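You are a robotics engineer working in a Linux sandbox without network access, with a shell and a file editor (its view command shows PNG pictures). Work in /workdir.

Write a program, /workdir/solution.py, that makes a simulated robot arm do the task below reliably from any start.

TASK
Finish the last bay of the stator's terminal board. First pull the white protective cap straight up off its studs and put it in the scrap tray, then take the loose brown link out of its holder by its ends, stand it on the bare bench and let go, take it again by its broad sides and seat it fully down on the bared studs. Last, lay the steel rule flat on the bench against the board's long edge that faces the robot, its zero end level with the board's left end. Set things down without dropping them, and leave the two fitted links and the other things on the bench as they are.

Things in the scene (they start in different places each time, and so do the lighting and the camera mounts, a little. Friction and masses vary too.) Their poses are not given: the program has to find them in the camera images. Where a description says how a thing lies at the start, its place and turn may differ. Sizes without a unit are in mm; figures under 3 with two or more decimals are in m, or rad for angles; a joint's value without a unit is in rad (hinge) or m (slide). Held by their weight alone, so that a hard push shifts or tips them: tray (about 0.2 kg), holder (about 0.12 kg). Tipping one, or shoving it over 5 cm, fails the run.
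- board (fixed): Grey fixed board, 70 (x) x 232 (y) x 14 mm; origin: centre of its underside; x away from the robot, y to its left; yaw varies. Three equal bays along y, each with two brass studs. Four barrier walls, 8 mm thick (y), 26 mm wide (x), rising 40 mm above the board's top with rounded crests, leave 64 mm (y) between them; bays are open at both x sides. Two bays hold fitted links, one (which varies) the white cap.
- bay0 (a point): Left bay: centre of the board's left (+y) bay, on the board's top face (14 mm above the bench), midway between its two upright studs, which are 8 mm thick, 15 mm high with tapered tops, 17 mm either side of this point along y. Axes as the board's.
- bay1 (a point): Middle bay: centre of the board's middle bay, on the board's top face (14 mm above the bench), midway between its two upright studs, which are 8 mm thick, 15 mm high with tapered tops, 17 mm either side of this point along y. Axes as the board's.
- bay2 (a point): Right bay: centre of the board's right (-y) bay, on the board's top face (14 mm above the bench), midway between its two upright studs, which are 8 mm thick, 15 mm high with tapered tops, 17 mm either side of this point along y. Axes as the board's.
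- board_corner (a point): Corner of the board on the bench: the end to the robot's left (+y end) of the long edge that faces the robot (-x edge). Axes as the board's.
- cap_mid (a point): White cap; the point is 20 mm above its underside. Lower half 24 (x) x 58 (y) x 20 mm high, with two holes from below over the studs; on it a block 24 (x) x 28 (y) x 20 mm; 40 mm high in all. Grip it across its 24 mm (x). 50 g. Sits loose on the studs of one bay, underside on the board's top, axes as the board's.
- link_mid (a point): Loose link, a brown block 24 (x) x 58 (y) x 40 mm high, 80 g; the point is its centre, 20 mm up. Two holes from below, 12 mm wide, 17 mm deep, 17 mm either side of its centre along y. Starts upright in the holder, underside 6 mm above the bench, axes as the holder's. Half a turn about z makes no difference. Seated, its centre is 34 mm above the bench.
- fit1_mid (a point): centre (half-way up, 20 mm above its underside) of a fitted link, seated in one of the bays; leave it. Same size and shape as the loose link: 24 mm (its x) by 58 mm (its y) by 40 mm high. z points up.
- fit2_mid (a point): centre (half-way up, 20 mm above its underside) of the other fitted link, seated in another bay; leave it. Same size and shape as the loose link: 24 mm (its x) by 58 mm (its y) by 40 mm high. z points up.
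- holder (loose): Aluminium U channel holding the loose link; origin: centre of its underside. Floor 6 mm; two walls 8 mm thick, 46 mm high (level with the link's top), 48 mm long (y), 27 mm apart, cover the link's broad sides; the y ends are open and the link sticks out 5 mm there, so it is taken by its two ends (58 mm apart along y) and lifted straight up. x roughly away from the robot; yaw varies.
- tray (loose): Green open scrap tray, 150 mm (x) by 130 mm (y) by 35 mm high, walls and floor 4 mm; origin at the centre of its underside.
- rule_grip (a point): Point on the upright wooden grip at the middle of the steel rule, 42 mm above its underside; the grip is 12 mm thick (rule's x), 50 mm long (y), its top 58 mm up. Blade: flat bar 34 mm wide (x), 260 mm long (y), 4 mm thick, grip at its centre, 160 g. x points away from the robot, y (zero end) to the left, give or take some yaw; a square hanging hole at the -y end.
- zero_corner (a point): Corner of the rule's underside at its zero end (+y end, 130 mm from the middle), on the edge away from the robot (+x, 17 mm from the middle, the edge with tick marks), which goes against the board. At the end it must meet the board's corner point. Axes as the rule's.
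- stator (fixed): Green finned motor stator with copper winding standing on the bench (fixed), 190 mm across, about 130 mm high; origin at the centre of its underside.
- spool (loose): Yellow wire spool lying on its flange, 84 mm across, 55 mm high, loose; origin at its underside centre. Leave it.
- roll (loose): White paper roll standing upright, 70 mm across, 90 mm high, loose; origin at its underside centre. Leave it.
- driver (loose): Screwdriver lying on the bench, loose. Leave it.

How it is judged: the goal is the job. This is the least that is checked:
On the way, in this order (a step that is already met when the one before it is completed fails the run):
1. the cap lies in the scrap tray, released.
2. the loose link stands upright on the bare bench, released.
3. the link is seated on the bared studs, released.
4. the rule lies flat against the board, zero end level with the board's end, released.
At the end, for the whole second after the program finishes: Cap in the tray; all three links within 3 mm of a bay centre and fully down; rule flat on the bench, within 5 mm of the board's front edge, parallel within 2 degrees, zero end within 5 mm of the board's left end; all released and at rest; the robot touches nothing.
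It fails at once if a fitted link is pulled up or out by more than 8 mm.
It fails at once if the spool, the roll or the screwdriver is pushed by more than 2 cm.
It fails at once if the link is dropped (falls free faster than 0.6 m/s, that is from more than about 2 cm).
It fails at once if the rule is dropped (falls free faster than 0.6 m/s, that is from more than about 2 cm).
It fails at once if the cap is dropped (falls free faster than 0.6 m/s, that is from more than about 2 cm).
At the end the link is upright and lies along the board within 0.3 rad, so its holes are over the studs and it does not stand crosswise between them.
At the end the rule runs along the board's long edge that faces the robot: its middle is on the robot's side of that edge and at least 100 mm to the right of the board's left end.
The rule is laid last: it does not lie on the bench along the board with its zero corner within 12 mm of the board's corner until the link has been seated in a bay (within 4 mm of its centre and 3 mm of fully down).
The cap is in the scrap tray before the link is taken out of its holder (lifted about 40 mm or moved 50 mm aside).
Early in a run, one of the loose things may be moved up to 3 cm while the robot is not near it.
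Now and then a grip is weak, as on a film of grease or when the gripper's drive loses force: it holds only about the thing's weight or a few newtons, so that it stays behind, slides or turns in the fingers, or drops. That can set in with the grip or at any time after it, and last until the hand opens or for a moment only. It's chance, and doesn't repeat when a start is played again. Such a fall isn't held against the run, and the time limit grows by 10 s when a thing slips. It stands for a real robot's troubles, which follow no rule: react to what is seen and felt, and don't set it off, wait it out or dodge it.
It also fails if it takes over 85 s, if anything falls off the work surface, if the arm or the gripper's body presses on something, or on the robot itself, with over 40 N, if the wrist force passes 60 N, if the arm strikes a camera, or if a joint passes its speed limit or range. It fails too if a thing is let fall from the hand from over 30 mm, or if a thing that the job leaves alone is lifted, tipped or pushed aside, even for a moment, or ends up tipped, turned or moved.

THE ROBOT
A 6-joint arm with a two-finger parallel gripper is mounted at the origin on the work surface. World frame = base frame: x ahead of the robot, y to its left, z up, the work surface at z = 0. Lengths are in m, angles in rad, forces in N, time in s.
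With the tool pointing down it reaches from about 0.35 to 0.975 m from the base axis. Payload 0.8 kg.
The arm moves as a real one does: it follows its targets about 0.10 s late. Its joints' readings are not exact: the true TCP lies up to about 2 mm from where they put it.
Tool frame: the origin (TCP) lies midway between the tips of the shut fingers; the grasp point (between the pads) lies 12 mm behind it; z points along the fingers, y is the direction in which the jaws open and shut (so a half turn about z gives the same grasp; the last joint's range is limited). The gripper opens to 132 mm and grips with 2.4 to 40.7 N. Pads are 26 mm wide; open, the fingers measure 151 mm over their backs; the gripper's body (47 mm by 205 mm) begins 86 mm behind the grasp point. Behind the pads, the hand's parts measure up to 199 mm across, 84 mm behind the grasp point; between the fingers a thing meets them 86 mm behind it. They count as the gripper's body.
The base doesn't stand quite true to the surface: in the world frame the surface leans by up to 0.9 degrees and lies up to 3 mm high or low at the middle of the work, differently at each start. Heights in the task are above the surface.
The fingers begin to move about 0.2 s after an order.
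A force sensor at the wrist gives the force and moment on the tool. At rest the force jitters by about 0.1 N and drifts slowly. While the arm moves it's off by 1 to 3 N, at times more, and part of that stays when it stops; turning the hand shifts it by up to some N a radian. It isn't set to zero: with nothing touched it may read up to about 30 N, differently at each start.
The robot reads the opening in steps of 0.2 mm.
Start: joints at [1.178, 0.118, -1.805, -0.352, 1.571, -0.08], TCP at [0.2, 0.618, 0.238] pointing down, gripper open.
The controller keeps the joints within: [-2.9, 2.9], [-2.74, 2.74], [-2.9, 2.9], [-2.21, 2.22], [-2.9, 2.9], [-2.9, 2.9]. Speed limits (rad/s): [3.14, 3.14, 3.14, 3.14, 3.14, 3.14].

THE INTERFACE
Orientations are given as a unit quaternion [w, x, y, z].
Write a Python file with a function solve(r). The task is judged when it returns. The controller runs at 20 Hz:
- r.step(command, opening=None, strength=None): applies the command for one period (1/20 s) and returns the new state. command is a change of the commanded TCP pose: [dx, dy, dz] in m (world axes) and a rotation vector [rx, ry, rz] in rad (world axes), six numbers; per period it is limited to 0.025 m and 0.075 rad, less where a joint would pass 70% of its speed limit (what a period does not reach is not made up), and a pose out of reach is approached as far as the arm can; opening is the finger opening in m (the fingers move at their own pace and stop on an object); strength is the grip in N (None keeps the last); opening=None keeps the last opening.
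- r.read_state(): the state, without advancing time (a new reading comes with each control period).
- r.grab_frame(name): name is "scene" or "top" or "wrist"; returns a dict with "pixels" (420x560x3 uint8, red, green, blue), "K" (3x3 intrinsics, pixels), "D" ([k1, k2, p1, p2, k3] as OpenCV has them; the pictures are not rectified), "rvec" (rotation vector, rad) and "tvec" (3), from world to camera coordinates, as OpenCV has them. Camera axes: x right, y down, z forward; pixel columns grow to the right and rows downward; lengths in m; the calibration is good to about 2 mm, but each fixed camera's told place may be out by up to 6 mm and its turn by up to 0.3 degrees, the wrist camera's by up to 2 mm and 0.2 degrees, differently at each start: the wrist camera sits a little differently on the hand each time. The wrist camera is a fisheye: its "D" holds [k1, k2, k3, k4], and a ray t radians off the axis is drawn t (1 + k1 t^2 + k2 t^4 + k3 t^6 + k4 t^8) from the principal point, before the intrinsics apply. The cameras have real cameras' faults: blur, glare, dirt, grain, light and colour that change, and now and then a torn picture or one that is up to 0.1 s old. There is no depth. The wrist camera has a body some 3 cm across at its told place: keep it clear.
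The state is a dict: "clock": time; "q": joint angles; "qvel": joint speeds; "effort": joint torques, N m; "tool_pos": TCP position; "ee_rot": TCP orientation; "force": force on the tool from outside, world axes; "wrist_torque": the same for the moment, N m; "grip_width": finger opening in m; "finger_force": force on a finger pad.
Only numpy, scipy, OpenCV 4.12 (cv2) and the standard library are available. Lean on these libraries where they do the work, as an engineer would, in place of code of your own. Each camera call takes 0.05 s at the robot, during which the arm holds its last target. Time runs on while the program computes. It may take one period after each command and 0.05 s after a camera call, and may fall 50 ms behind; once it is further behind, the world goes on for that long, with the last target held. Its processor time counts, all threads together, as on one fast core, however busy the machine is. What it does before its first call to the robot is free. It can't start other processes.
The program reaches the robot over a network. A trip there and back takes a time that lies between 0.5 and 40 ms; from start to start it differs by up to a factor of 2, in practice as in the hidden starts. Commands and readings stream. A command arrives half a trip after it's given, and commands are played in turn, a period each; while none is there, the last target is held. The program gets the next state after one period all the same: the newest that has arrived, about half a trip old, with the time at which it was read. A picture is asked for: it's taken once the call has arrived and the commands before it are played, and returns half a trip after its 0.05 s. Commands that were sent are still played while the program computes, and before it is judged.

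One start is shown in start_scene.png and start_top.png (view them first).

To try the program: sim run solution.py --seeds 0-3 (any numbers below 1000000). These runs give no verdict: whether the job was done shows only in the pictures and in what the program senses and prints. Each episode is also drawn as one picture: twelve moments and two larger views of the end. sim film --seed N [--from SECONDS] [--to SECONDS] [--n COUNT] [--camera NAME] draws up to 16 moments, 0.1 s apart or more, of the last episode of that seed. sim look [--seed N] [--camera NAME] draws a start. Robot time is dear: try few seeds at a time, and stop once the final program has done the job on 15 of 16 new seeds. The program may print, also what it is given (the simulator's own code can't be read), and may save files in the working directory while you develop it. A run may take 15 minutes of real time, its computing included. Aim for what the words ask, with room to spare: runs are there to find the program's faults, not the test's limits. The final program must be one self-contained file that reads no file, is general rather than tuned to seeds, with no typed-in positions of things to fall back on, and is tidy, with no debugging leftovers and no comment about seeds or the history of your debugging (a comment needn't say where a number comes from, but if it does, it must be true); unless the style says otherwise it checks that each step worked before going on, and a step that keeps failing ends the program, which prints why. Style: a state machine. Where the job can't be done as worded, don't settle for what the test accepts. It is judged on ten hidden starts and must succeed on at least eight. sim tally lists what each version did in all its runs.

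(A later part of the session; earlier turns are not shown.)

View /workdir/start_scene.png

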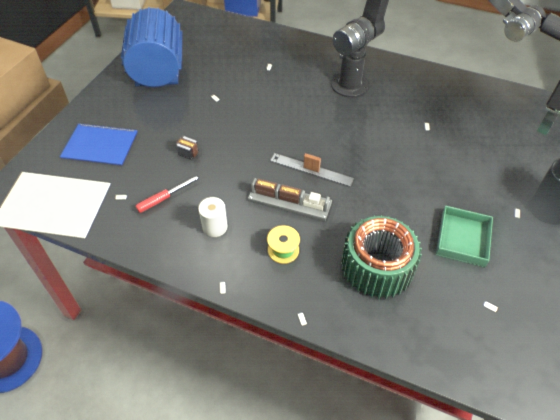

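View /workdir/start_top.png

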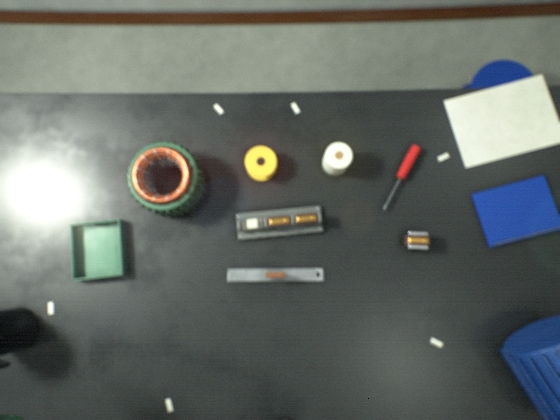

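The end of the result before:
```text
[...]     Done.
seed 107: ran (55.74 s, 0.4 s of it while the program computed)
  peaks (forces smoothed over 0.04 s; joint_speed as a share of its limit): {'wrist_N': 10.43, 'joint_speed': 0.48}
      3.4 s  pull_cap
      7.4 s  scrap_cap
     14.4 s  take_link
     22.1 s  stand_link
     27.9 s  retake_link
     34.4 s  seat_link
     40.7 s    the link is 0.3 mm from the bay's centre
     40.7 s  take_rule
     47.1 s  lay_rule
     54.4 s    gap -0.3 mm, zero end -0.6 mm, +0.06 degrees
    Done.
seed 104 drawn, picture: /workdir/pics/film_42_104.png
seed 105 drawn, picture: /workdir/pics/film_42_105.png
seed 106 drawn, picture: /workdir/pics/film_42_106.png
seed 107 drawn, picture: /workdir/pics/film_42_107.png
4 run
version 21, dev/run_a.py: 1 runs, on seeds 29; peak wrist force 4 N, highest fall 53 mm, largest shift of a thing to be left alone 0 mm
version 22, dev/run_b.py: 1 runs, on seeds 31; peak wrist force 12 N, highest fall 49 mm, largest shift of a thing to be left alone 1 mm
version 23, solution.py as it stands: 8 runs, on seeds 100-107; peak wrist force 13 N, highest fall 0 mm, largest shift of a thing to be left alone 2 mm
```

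```bash
cd /workdir; sim run solution.py --seeds 108-115 > data/f3.txt; cat data/f3.txt | grep -vE "  (survey|measure_board|check_cap|check_link|check_rule)$|printed"; sim tally | tail -1
python3 - <<'E'
import cv2,glob,numpy as np
fs=[glob.glob(f'pics/film_*_{s}.png')[-1] for s in range(100,116)]
for k in range(2):
    t=[]
    for f in fs[8*k:8*k+8]:
        im=cv2.imread(f)[675:]; a=cv2.resize(im[60:300,190:450],None,fx=1.875,fy=1.875,interpolation=cv2.INTER_CUBIC); t.append(np.hstack([a,im[:,600:]]))
    cv2.imwrite(f'pics/ends{k}.png',np.vstack([np.hstack(t[i:i+2]) for i in range(0,8,2)]))
E
```

```text
seed 108: ran (52.74 s, 0.49 s of it while the program computed)
  peaks (forces smoothed over 0.04 s; joint_speed as a share of its limit): {'wrist_N': 14.32, 'joint_speed': 0.53}
      3.5 s  pull_cap
      7.3 s  scrap_cap
     13.4 s  take_link
     21.3 s  stand_link
     25.9 s  retake_link
     33.0 s  seat_link
     39.6 s    the link is 0.7 mm from the bay's centre
     39.6 s  take_rule
     45.2 s  lay_rule
     51.4 s    gap -0.1 mm, zero end -0.1 mm, -0.03 degrees
    Done.
seed 109: ran (55.08 s, 0.42 s of it while the program computed)
  peaks (forces smoothed over 0.04 s; joint_speed as a share of its limit): {'wrist_N': 14.26, 'joint_speed': 0.57}
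      3.5 s  pull_cap
      7.2 s  scrap_cap
     13.1 s  take_link
     21.1 s  stand_link
     26.1 s  retake_link
     32.2 s  seat_link
     39.2 s    the link is 0.6 mm from the bay's centre
     39.2 s  take_rule
     45.7 s  lay_rule
     53.7 s    gap 0.1 mm, zero end +1.4 mm, -0.02 degrees
    Done.
seed 110: ran (55.2 s, 0.45 s of it while the program computed)
  peaks (forces smoothed over 0.04 s; joint_speed as a share of its limit): {'wrist_N': 11.3, 'joint_speed': 0.5}
      3.2 s  pull_cap
      7.5 s  scrap_cap
     14.0 s  take_link
     22.1 s  stand_link
     27.0 s  retake_link
     33.2 s  seat_link
     39.4 s    the link is 0.3 mm from the bay's centre
     39.4 s  take_rule
     46.4 s  lay_rule
     53.8 s    gap -0.2 mm, zero end -0.6 mm, -0.01 degrees
    Done.
seed 111: ran (65.35 s, 0.63 s of it while the program computed)
  peaks (forces smoothed over 0.04 s; joint_speed as a share of its limit): {'wrist_N': 11.9, 'joint_speed': 0.45}
      3.5 s  pull_cap
      7.7 s  scrap_cap
     15.3 s  take_link
     23.7 s    it slipped out of the fingers
     24.3 s  find_link
     26.8 s  take_link
     32.4 s  stand_link
     37.4 s  retake_link
     44.4 s  seat_link
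     50.7 s    the link is 0.2 mm from the bay's centre
     50.7 s  take_rule
     57.1 s  lay_rule
     64.0 s    gap -0.1 mm, zero end -0.1 mm, +0.01 degrees
    Done.
seed 112: ran (57.75 s, 0.6 s of it while the program computed)
  peaks (forces smoothed over 0.04 s; joint_speed as a share of its limit): {'wrist_N': 9.62, 'joint_speed': 0.46}
      3.4 s  pull_cap
      8.0 s  scrap_cap
     15.1 s  take_link
     22.8 s  stand_link
     27.6 s  retake_link
     34.6 s  seat_link
     41.7 s    the link is 0.4 mm from the bay's centre
     41.7 s  take_rule
     49.2 s  lay_rule
     56.4 s    gap -0.1 mm, zero end +1.4 mm, +0.06 degrees
    Done.
seed 113: ran (66.61 s, 0.42 s of it while the program computed)
  peaks (forces smoothed over 0.04 s; joint_speed as a share of its limit): {'wrist_N': 9.5, 'joint_speed': 0.46}
      3.6 s  pull_cap
      8.5 s  scrap_cap
     14.9 s  take_link
     22.8 s  stand_link
     27.4 s  retake_link
     33.4 s  seat_link
     40.2 s    the link is 0.3 mm from the bay's centre
     40.2 s  take_rule
     46.8 s  lay_rule
     53.6 s    gap 0.5 mm, zero end +4.8 mm, +0.01 degrees
     53.6 s  take_rule
     59.0 s  lay_rule
     65.3 s    gap 0.1 mm, zero end -1.0 mm, +0.02 degrees
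    Done.
seed 114: ran (55.23 s, 0.44 s of it while the program computed)
  peaks (forces smoothed over 0.04 s; joint_speed as a share of its limit): {'wrist_N': 15.31, 'joint_speed': 0.45}
      3.5 s  pull_cap
      7.7 s  scrap_cap
     14.2 s  take_link
     22.4 s  stand_link
     27.6 s  retake_link
     34.0 s  seat_link
     41.1 s    the link is 0.1 mm from the bay's centre
     41.1 s  take_rule
     47.8 s  lay_rule
     53.9 s    gap -0.0 mm, zero end -0.3 mm, +0.03 degrees
    Done.
seed 115: ran (53.91 s, 0.47 s of it while the program computed)
  peaks (forces smoothed over 0.04 s; joint_speed as a share of its limit): {'wrist_N': 14.49, 'joint_speed': 0.45}
      3.3 s  pull_cap
      7.4 s  scrap_cap
     13.7 s  take_link
     21.4 s  stand_link
     26.1 s  retake_link
     32.8 s  seat_link
     39.2 s    the link is 0.8 mm from the bay's centre
     39.2 s  take_rule
     45.8 s  lay_rule
     52.6 s    gap -0.0 mm, zero end -0.3 mm, +0.01 degrees
    Done.
seed 108 drawn, picture: /workdir/pics/film_50_108.png
seed 109 drawn, picture: /workdir/pics/film_50_109.png
seed 110 drawn, picture: /workdir/pics/film_50_110.png
seed 111 drawn, picture: /workdir/pics/film_50_111.png
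seed 112 drawn, picture: /workdir/pics/film_50_112.png
seed 113 drawn, picture: /workdir/pics/film_50_113.png
seed 114 drawn, picture: /workdir/pics/film_50_114.png
seed 115 drawn, picture: /workdir/pics/film_50_115.png
8 run
version 23, solution.py as it stands: 16 runs, on seeds 100-115; peak wrist force 15 N, highest fall 0 mm, largest shift of a thing to be left alone 2 mm
```

View /workdir/pics/ends0.png

View /workdir/pics/ends1.png

```bash
cd /workdir; sim film --seed 113 --from 42 --to 54 --n 16 --camera wrist; cat data/f?.txt | grep -E "slid|shifted|poor|met some|short|find_"
```

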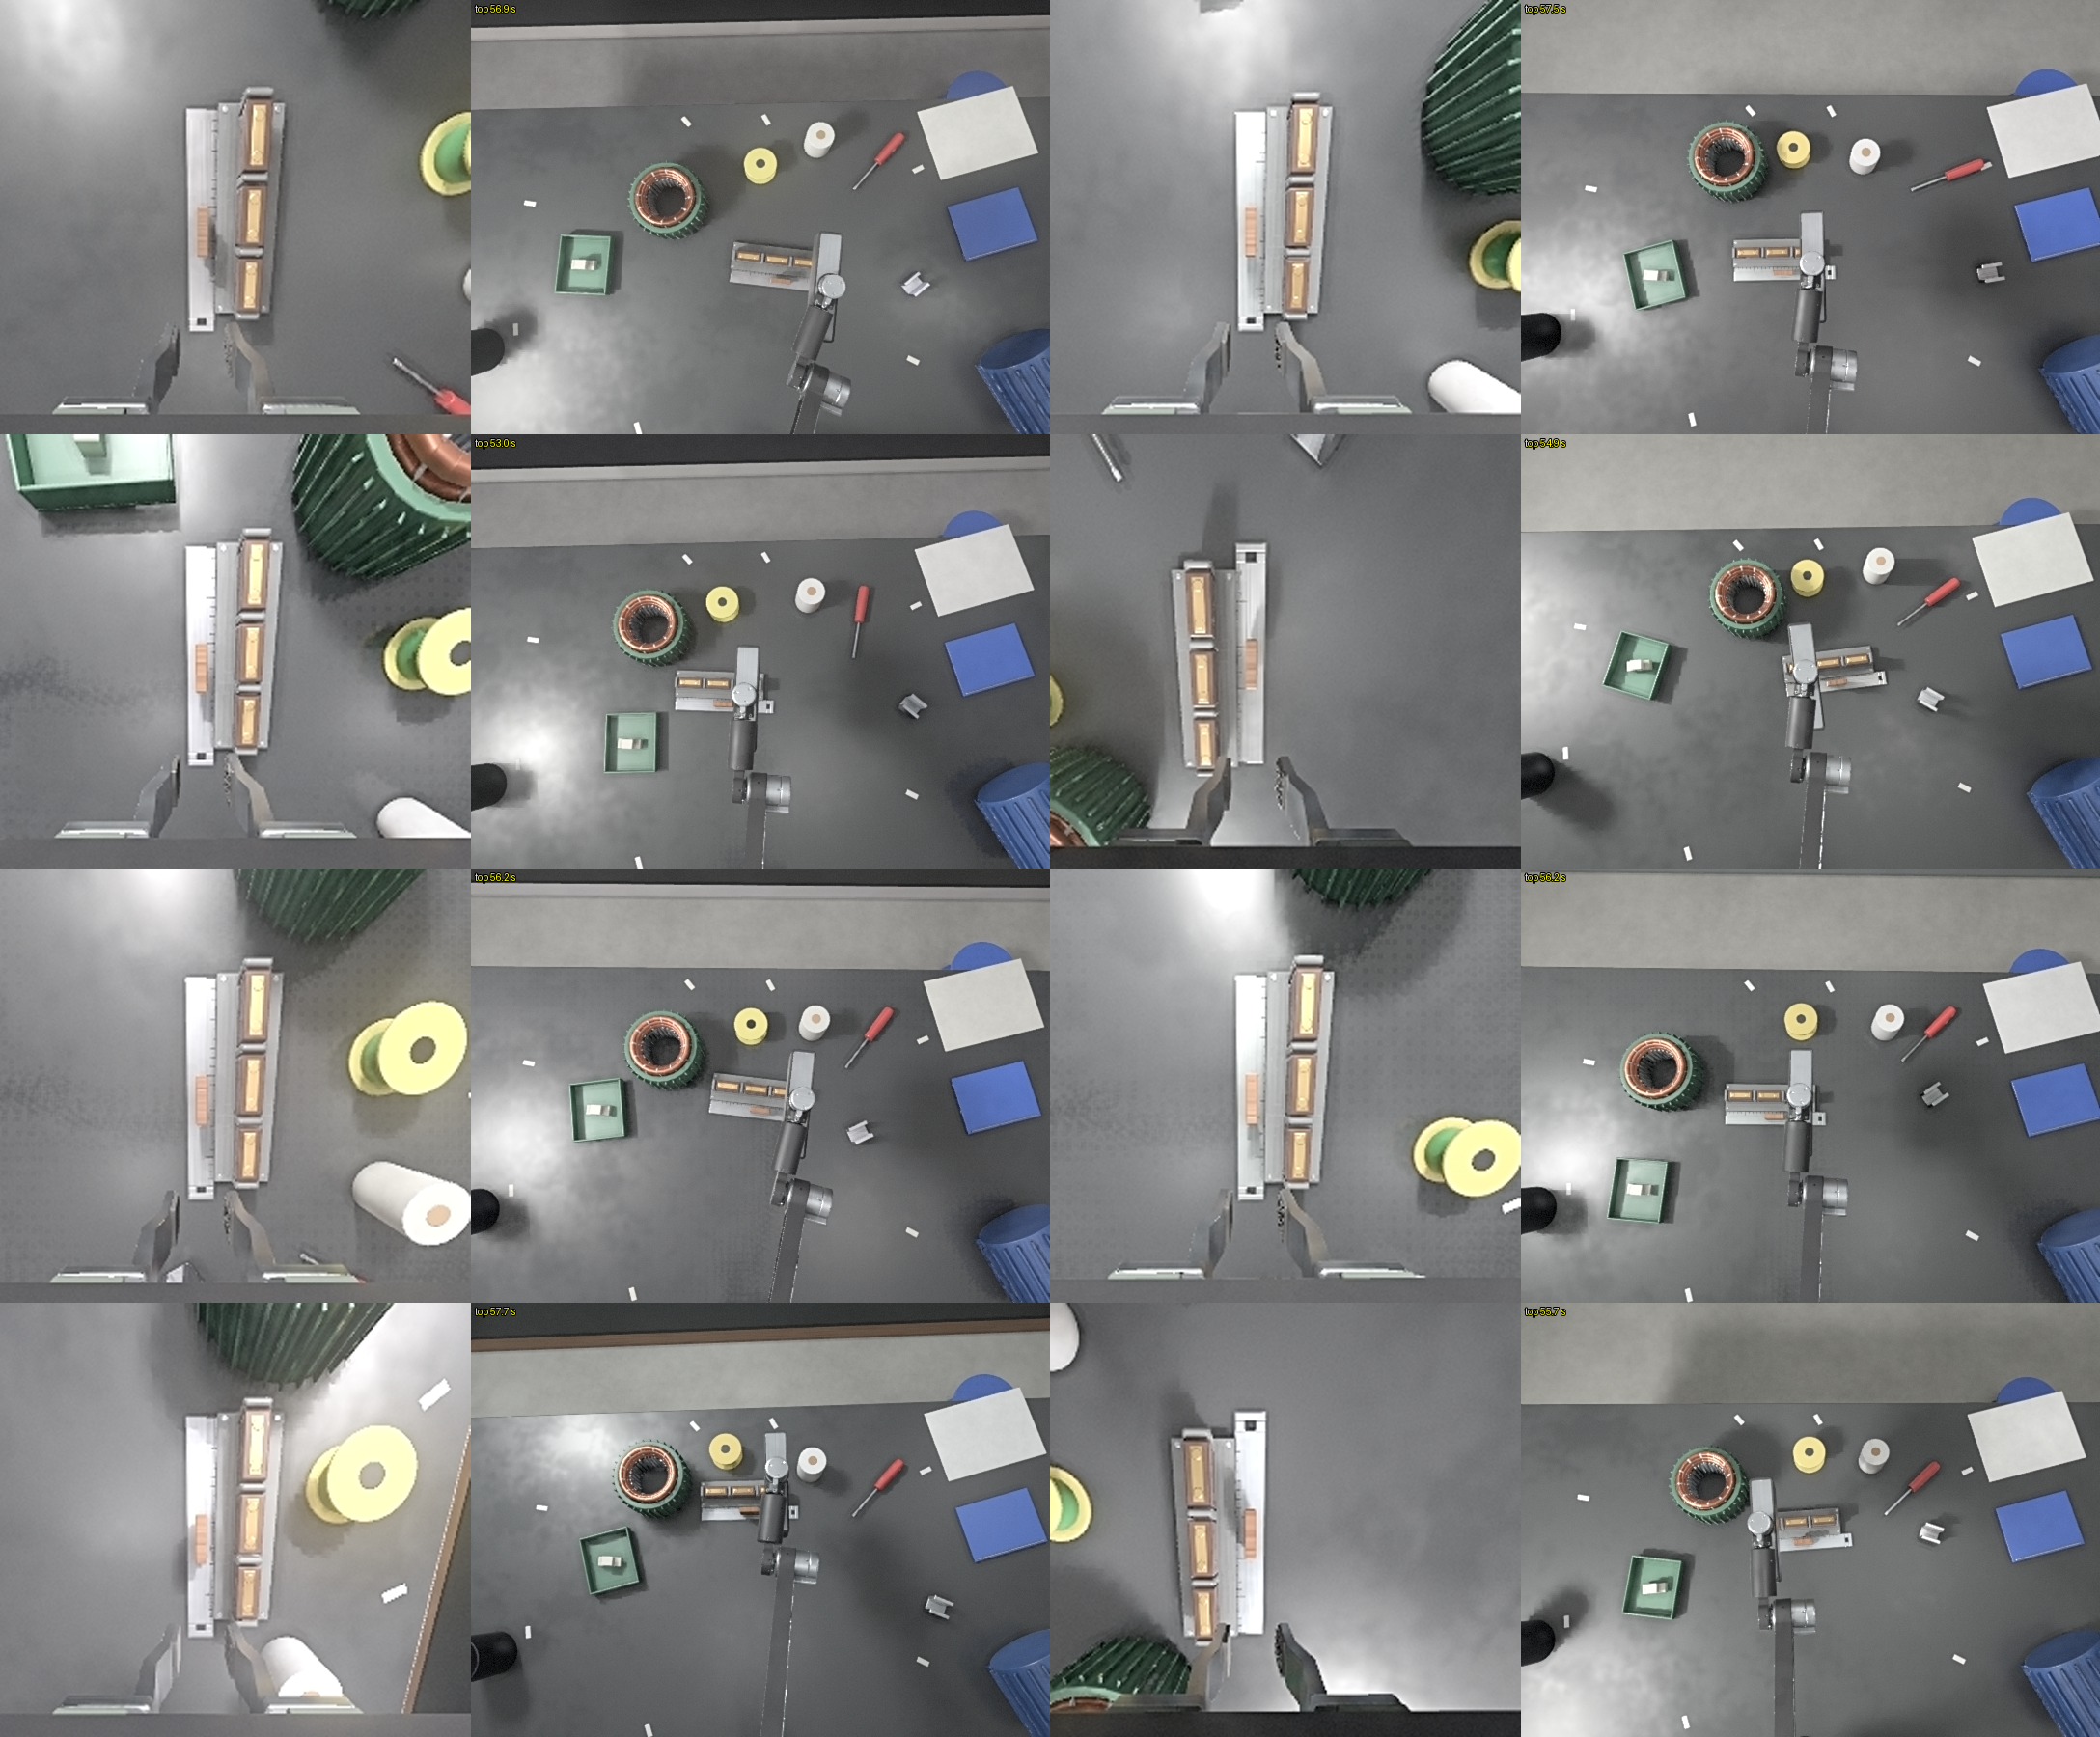

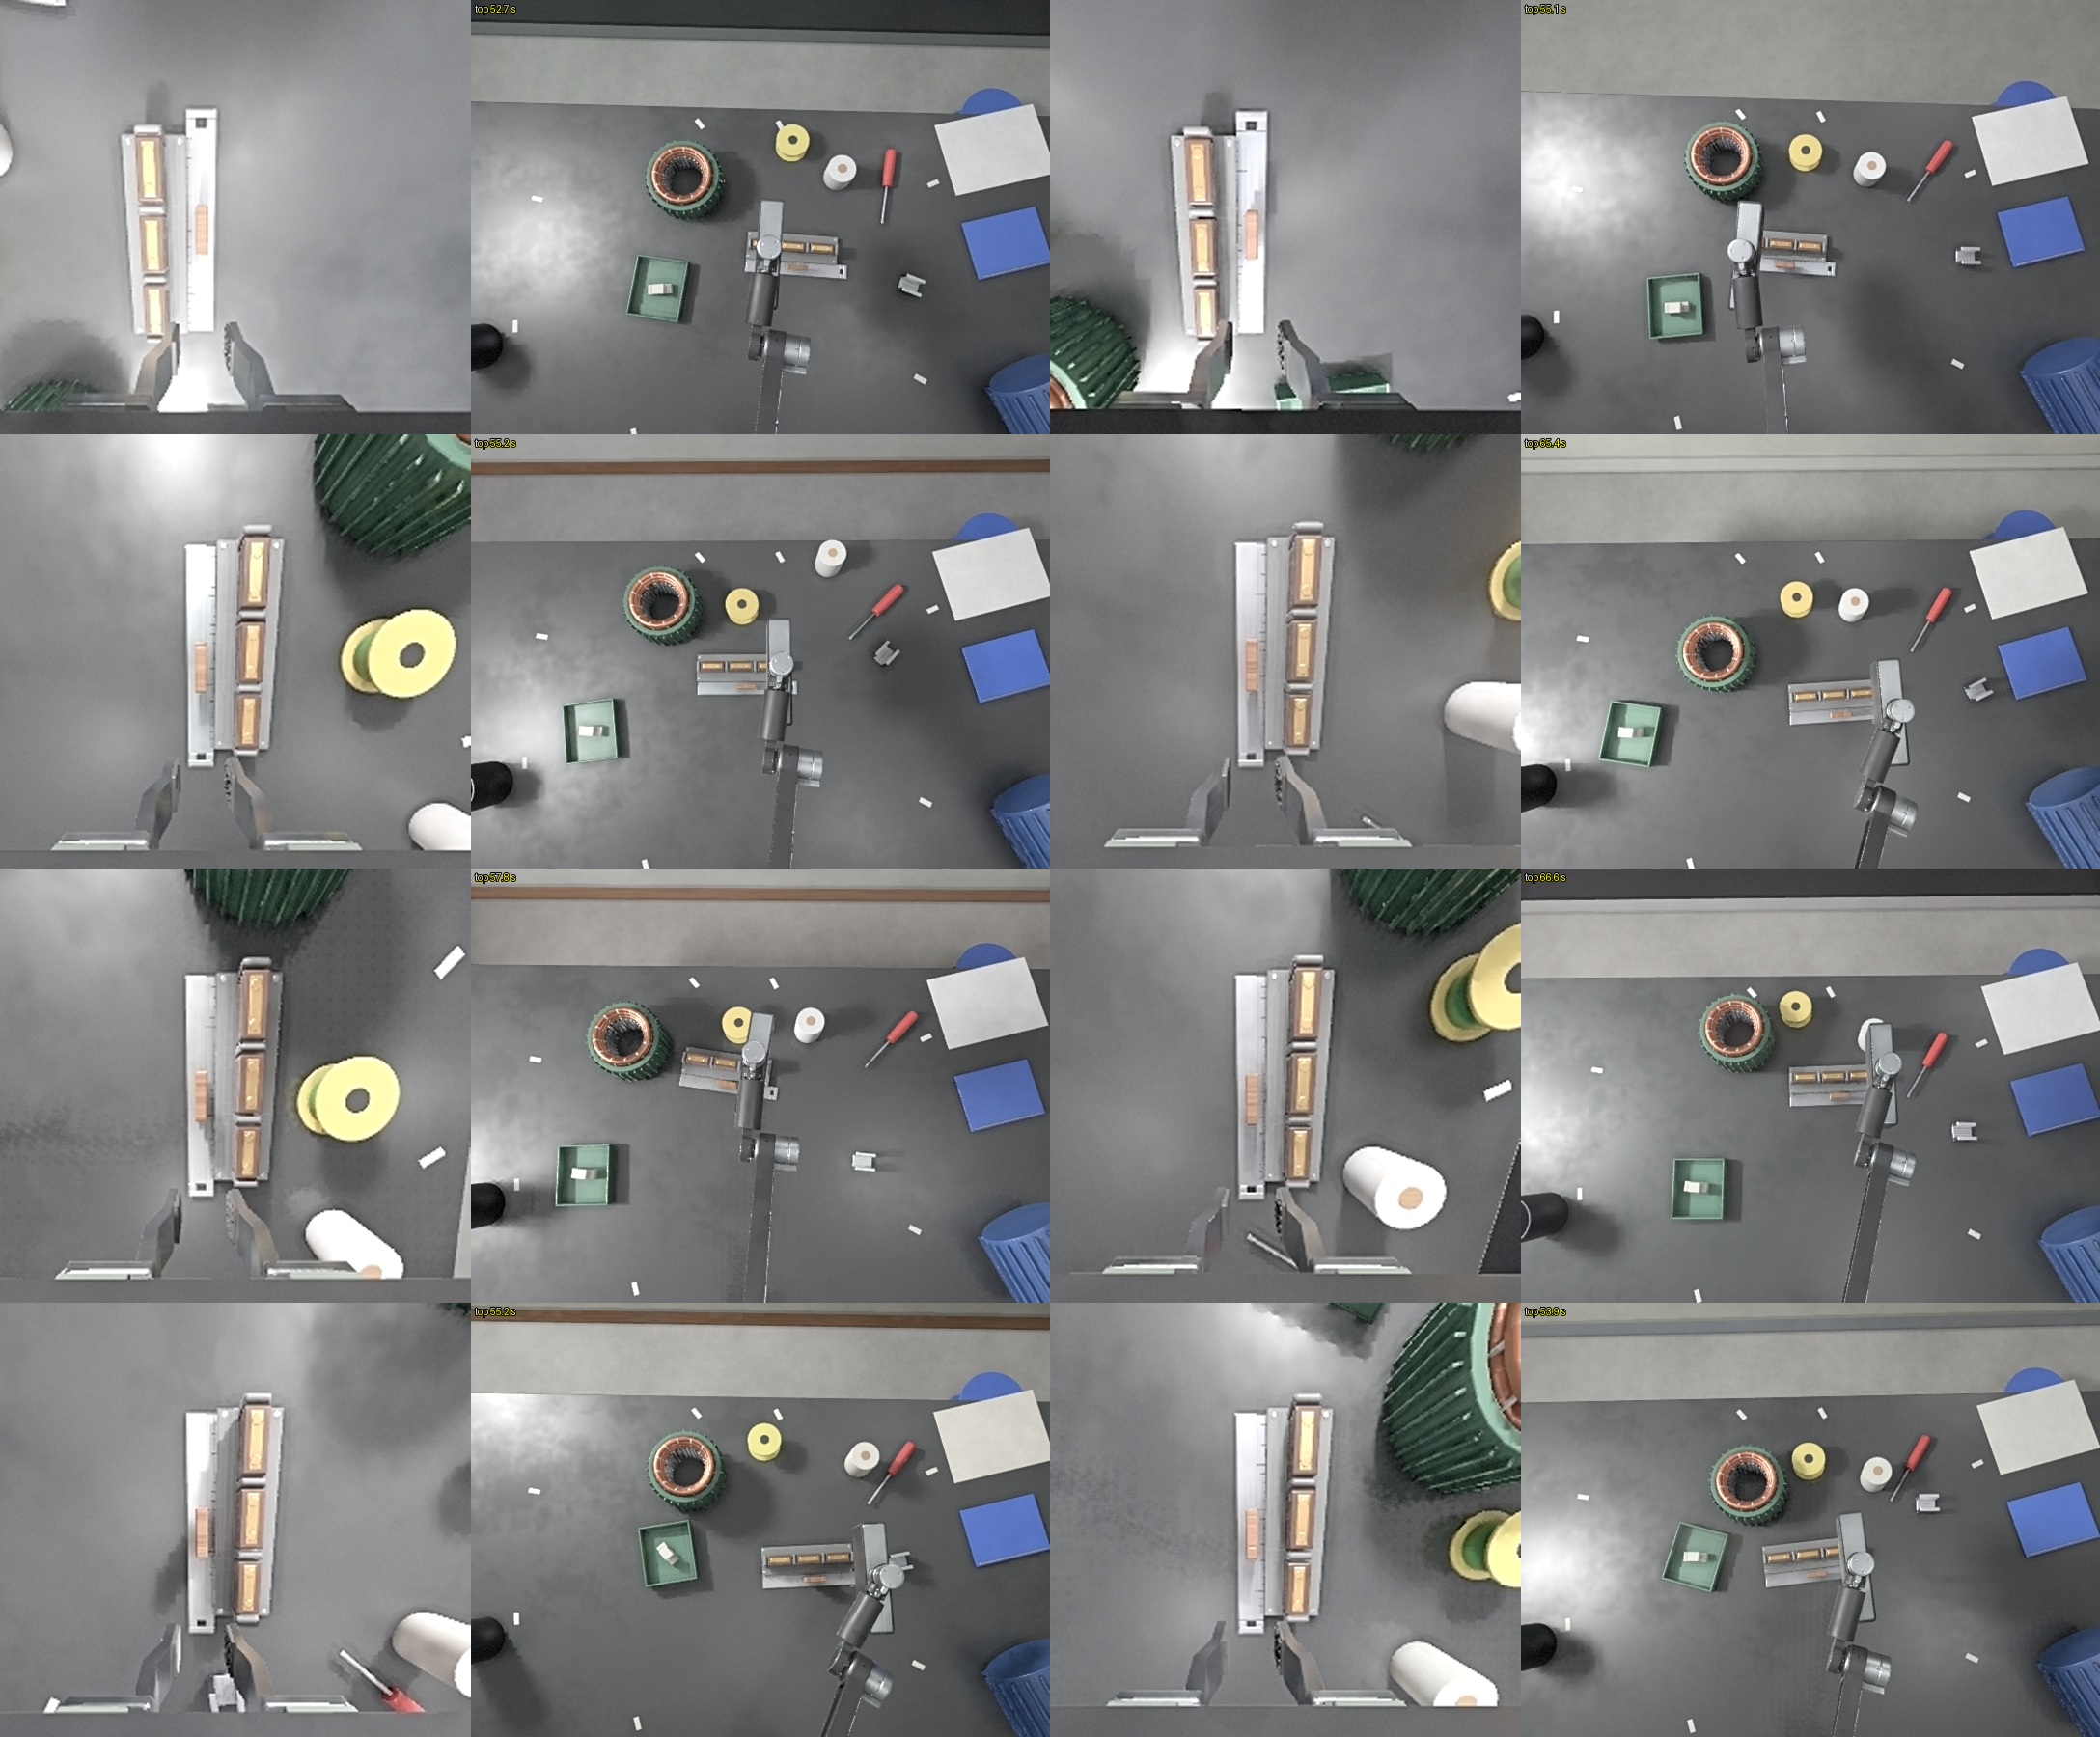

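```text
picture: /workdir/pics/part_1_113.png
     24.3 s  find_link
```

View /workdir/pics/part_1_113.png

```bash
cd /workdir; grep -nE "open\(|pickle|seed|debug|import " solution.py; wc -l solution.py; sim tally
```

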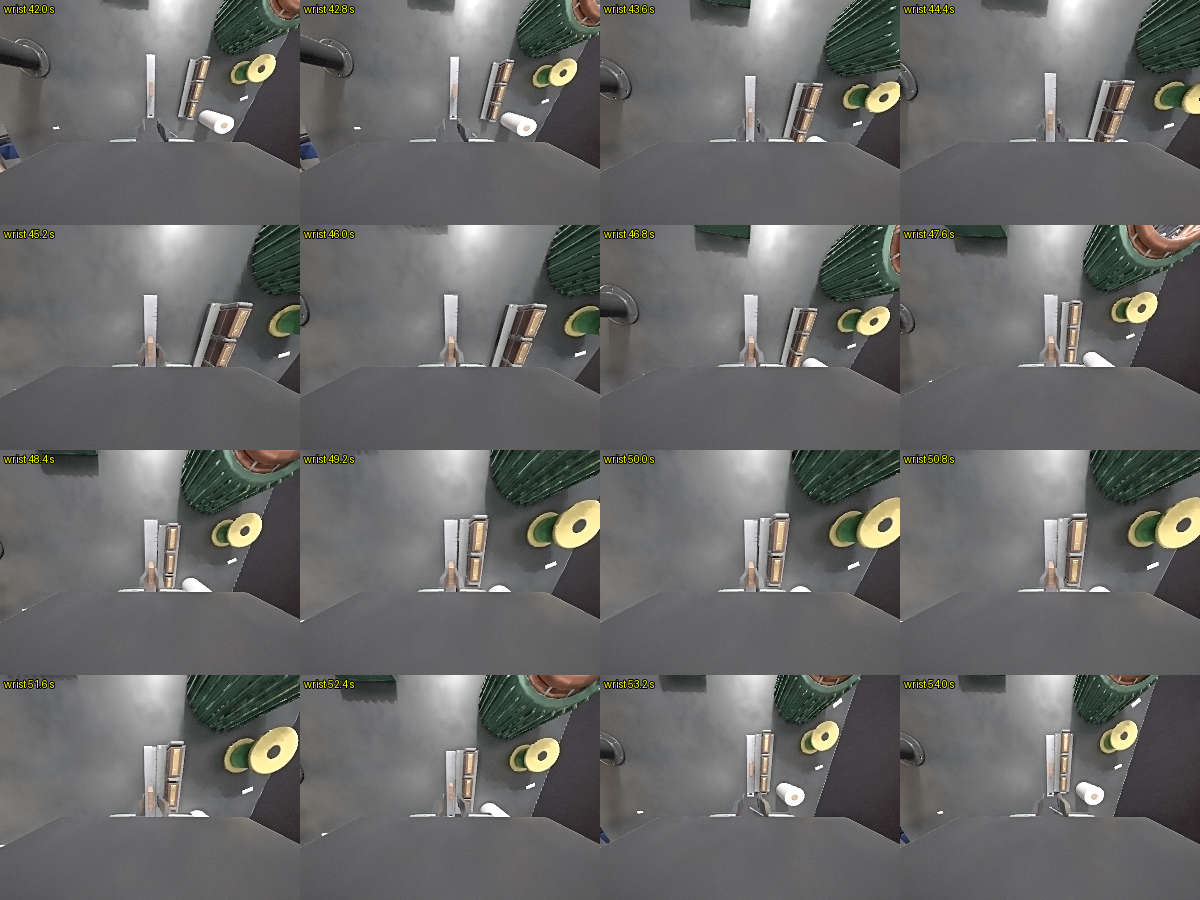

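```text
9:from collections import Counter, deque, namedtuple
11:import cv2
12:import numpy as np
13:from scipy.spatial.transform import Rotation
1126 solution.py
versions 1-11: 23 runs
version 12, dev/run_a.py: 1 runs, on seeds 22; peak wrist force 6 N, highest fall 33 mm, largest shift of a thing to be left alone 2 mm
version 13, dev/run_d.py: 1 runs, on seeds 25; peak wrist force 6 N, highest fall 19 mm, largest shift of a thing to be left alone 5 mm
version 14, dev/run_a.py: 1 runs, on seeds 26; peak wrist force 9 N, highest fall 30 mm, largest shift of a thing to be left alone 0 mm
version 15, dev/run_b.py: 1 runs, on seeds 27; peak wrist force 13 N, highest fall 25 mm, largest shift of a thing to be left alone 0 mm
version 16, dev/run_c.py: 1 runs, on seeds 28; peak wrist force 8 N, highest fall 31 mm, largest shift of a thing to be left alone 0 mm
version 17, dev/run_b.py: 1 runs, on seeds 27; peak wrist force 11 N, highest fall 24 mm, largest shift of a thing to be left alone 0 mm
version 18, dev/run_c.py: 1 runs, on seeds 24; peak wrist force 2 N, highest fall 0 mm, largest shift of a thing to be left alone 0 mm
version 19, dev/run_a.py: 1 runs, on seeds 29; peak wrist force 4 N, highest fall 53 mm, largest shift of a thing to be left alone 0 mm
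version 20, dev/run_c.py: 1 runs, on seeds 24; peak wrist force 6 N, highest fall 1 mm, largest shift of a thing to be left alone 0 mm
version 21, dev/run_a.py: 1 runs, on seeds 29; peak wrist force 4 N, highest fall 53 mm, largest shift of a thing to be left alone 0 mm
version 22, dev/run_b.py: 1 runs, on seeds 31; peak wrist force 12 N, highest fall 49 mm, largest shift of a thing to be left alone 1 mm
version 23, solution.py as it stands: 16 runs, on seeds 100-115; peak wrist force 15 N, highest fall 0 mm, largest shift of a thing to be left alone 2 mm
```

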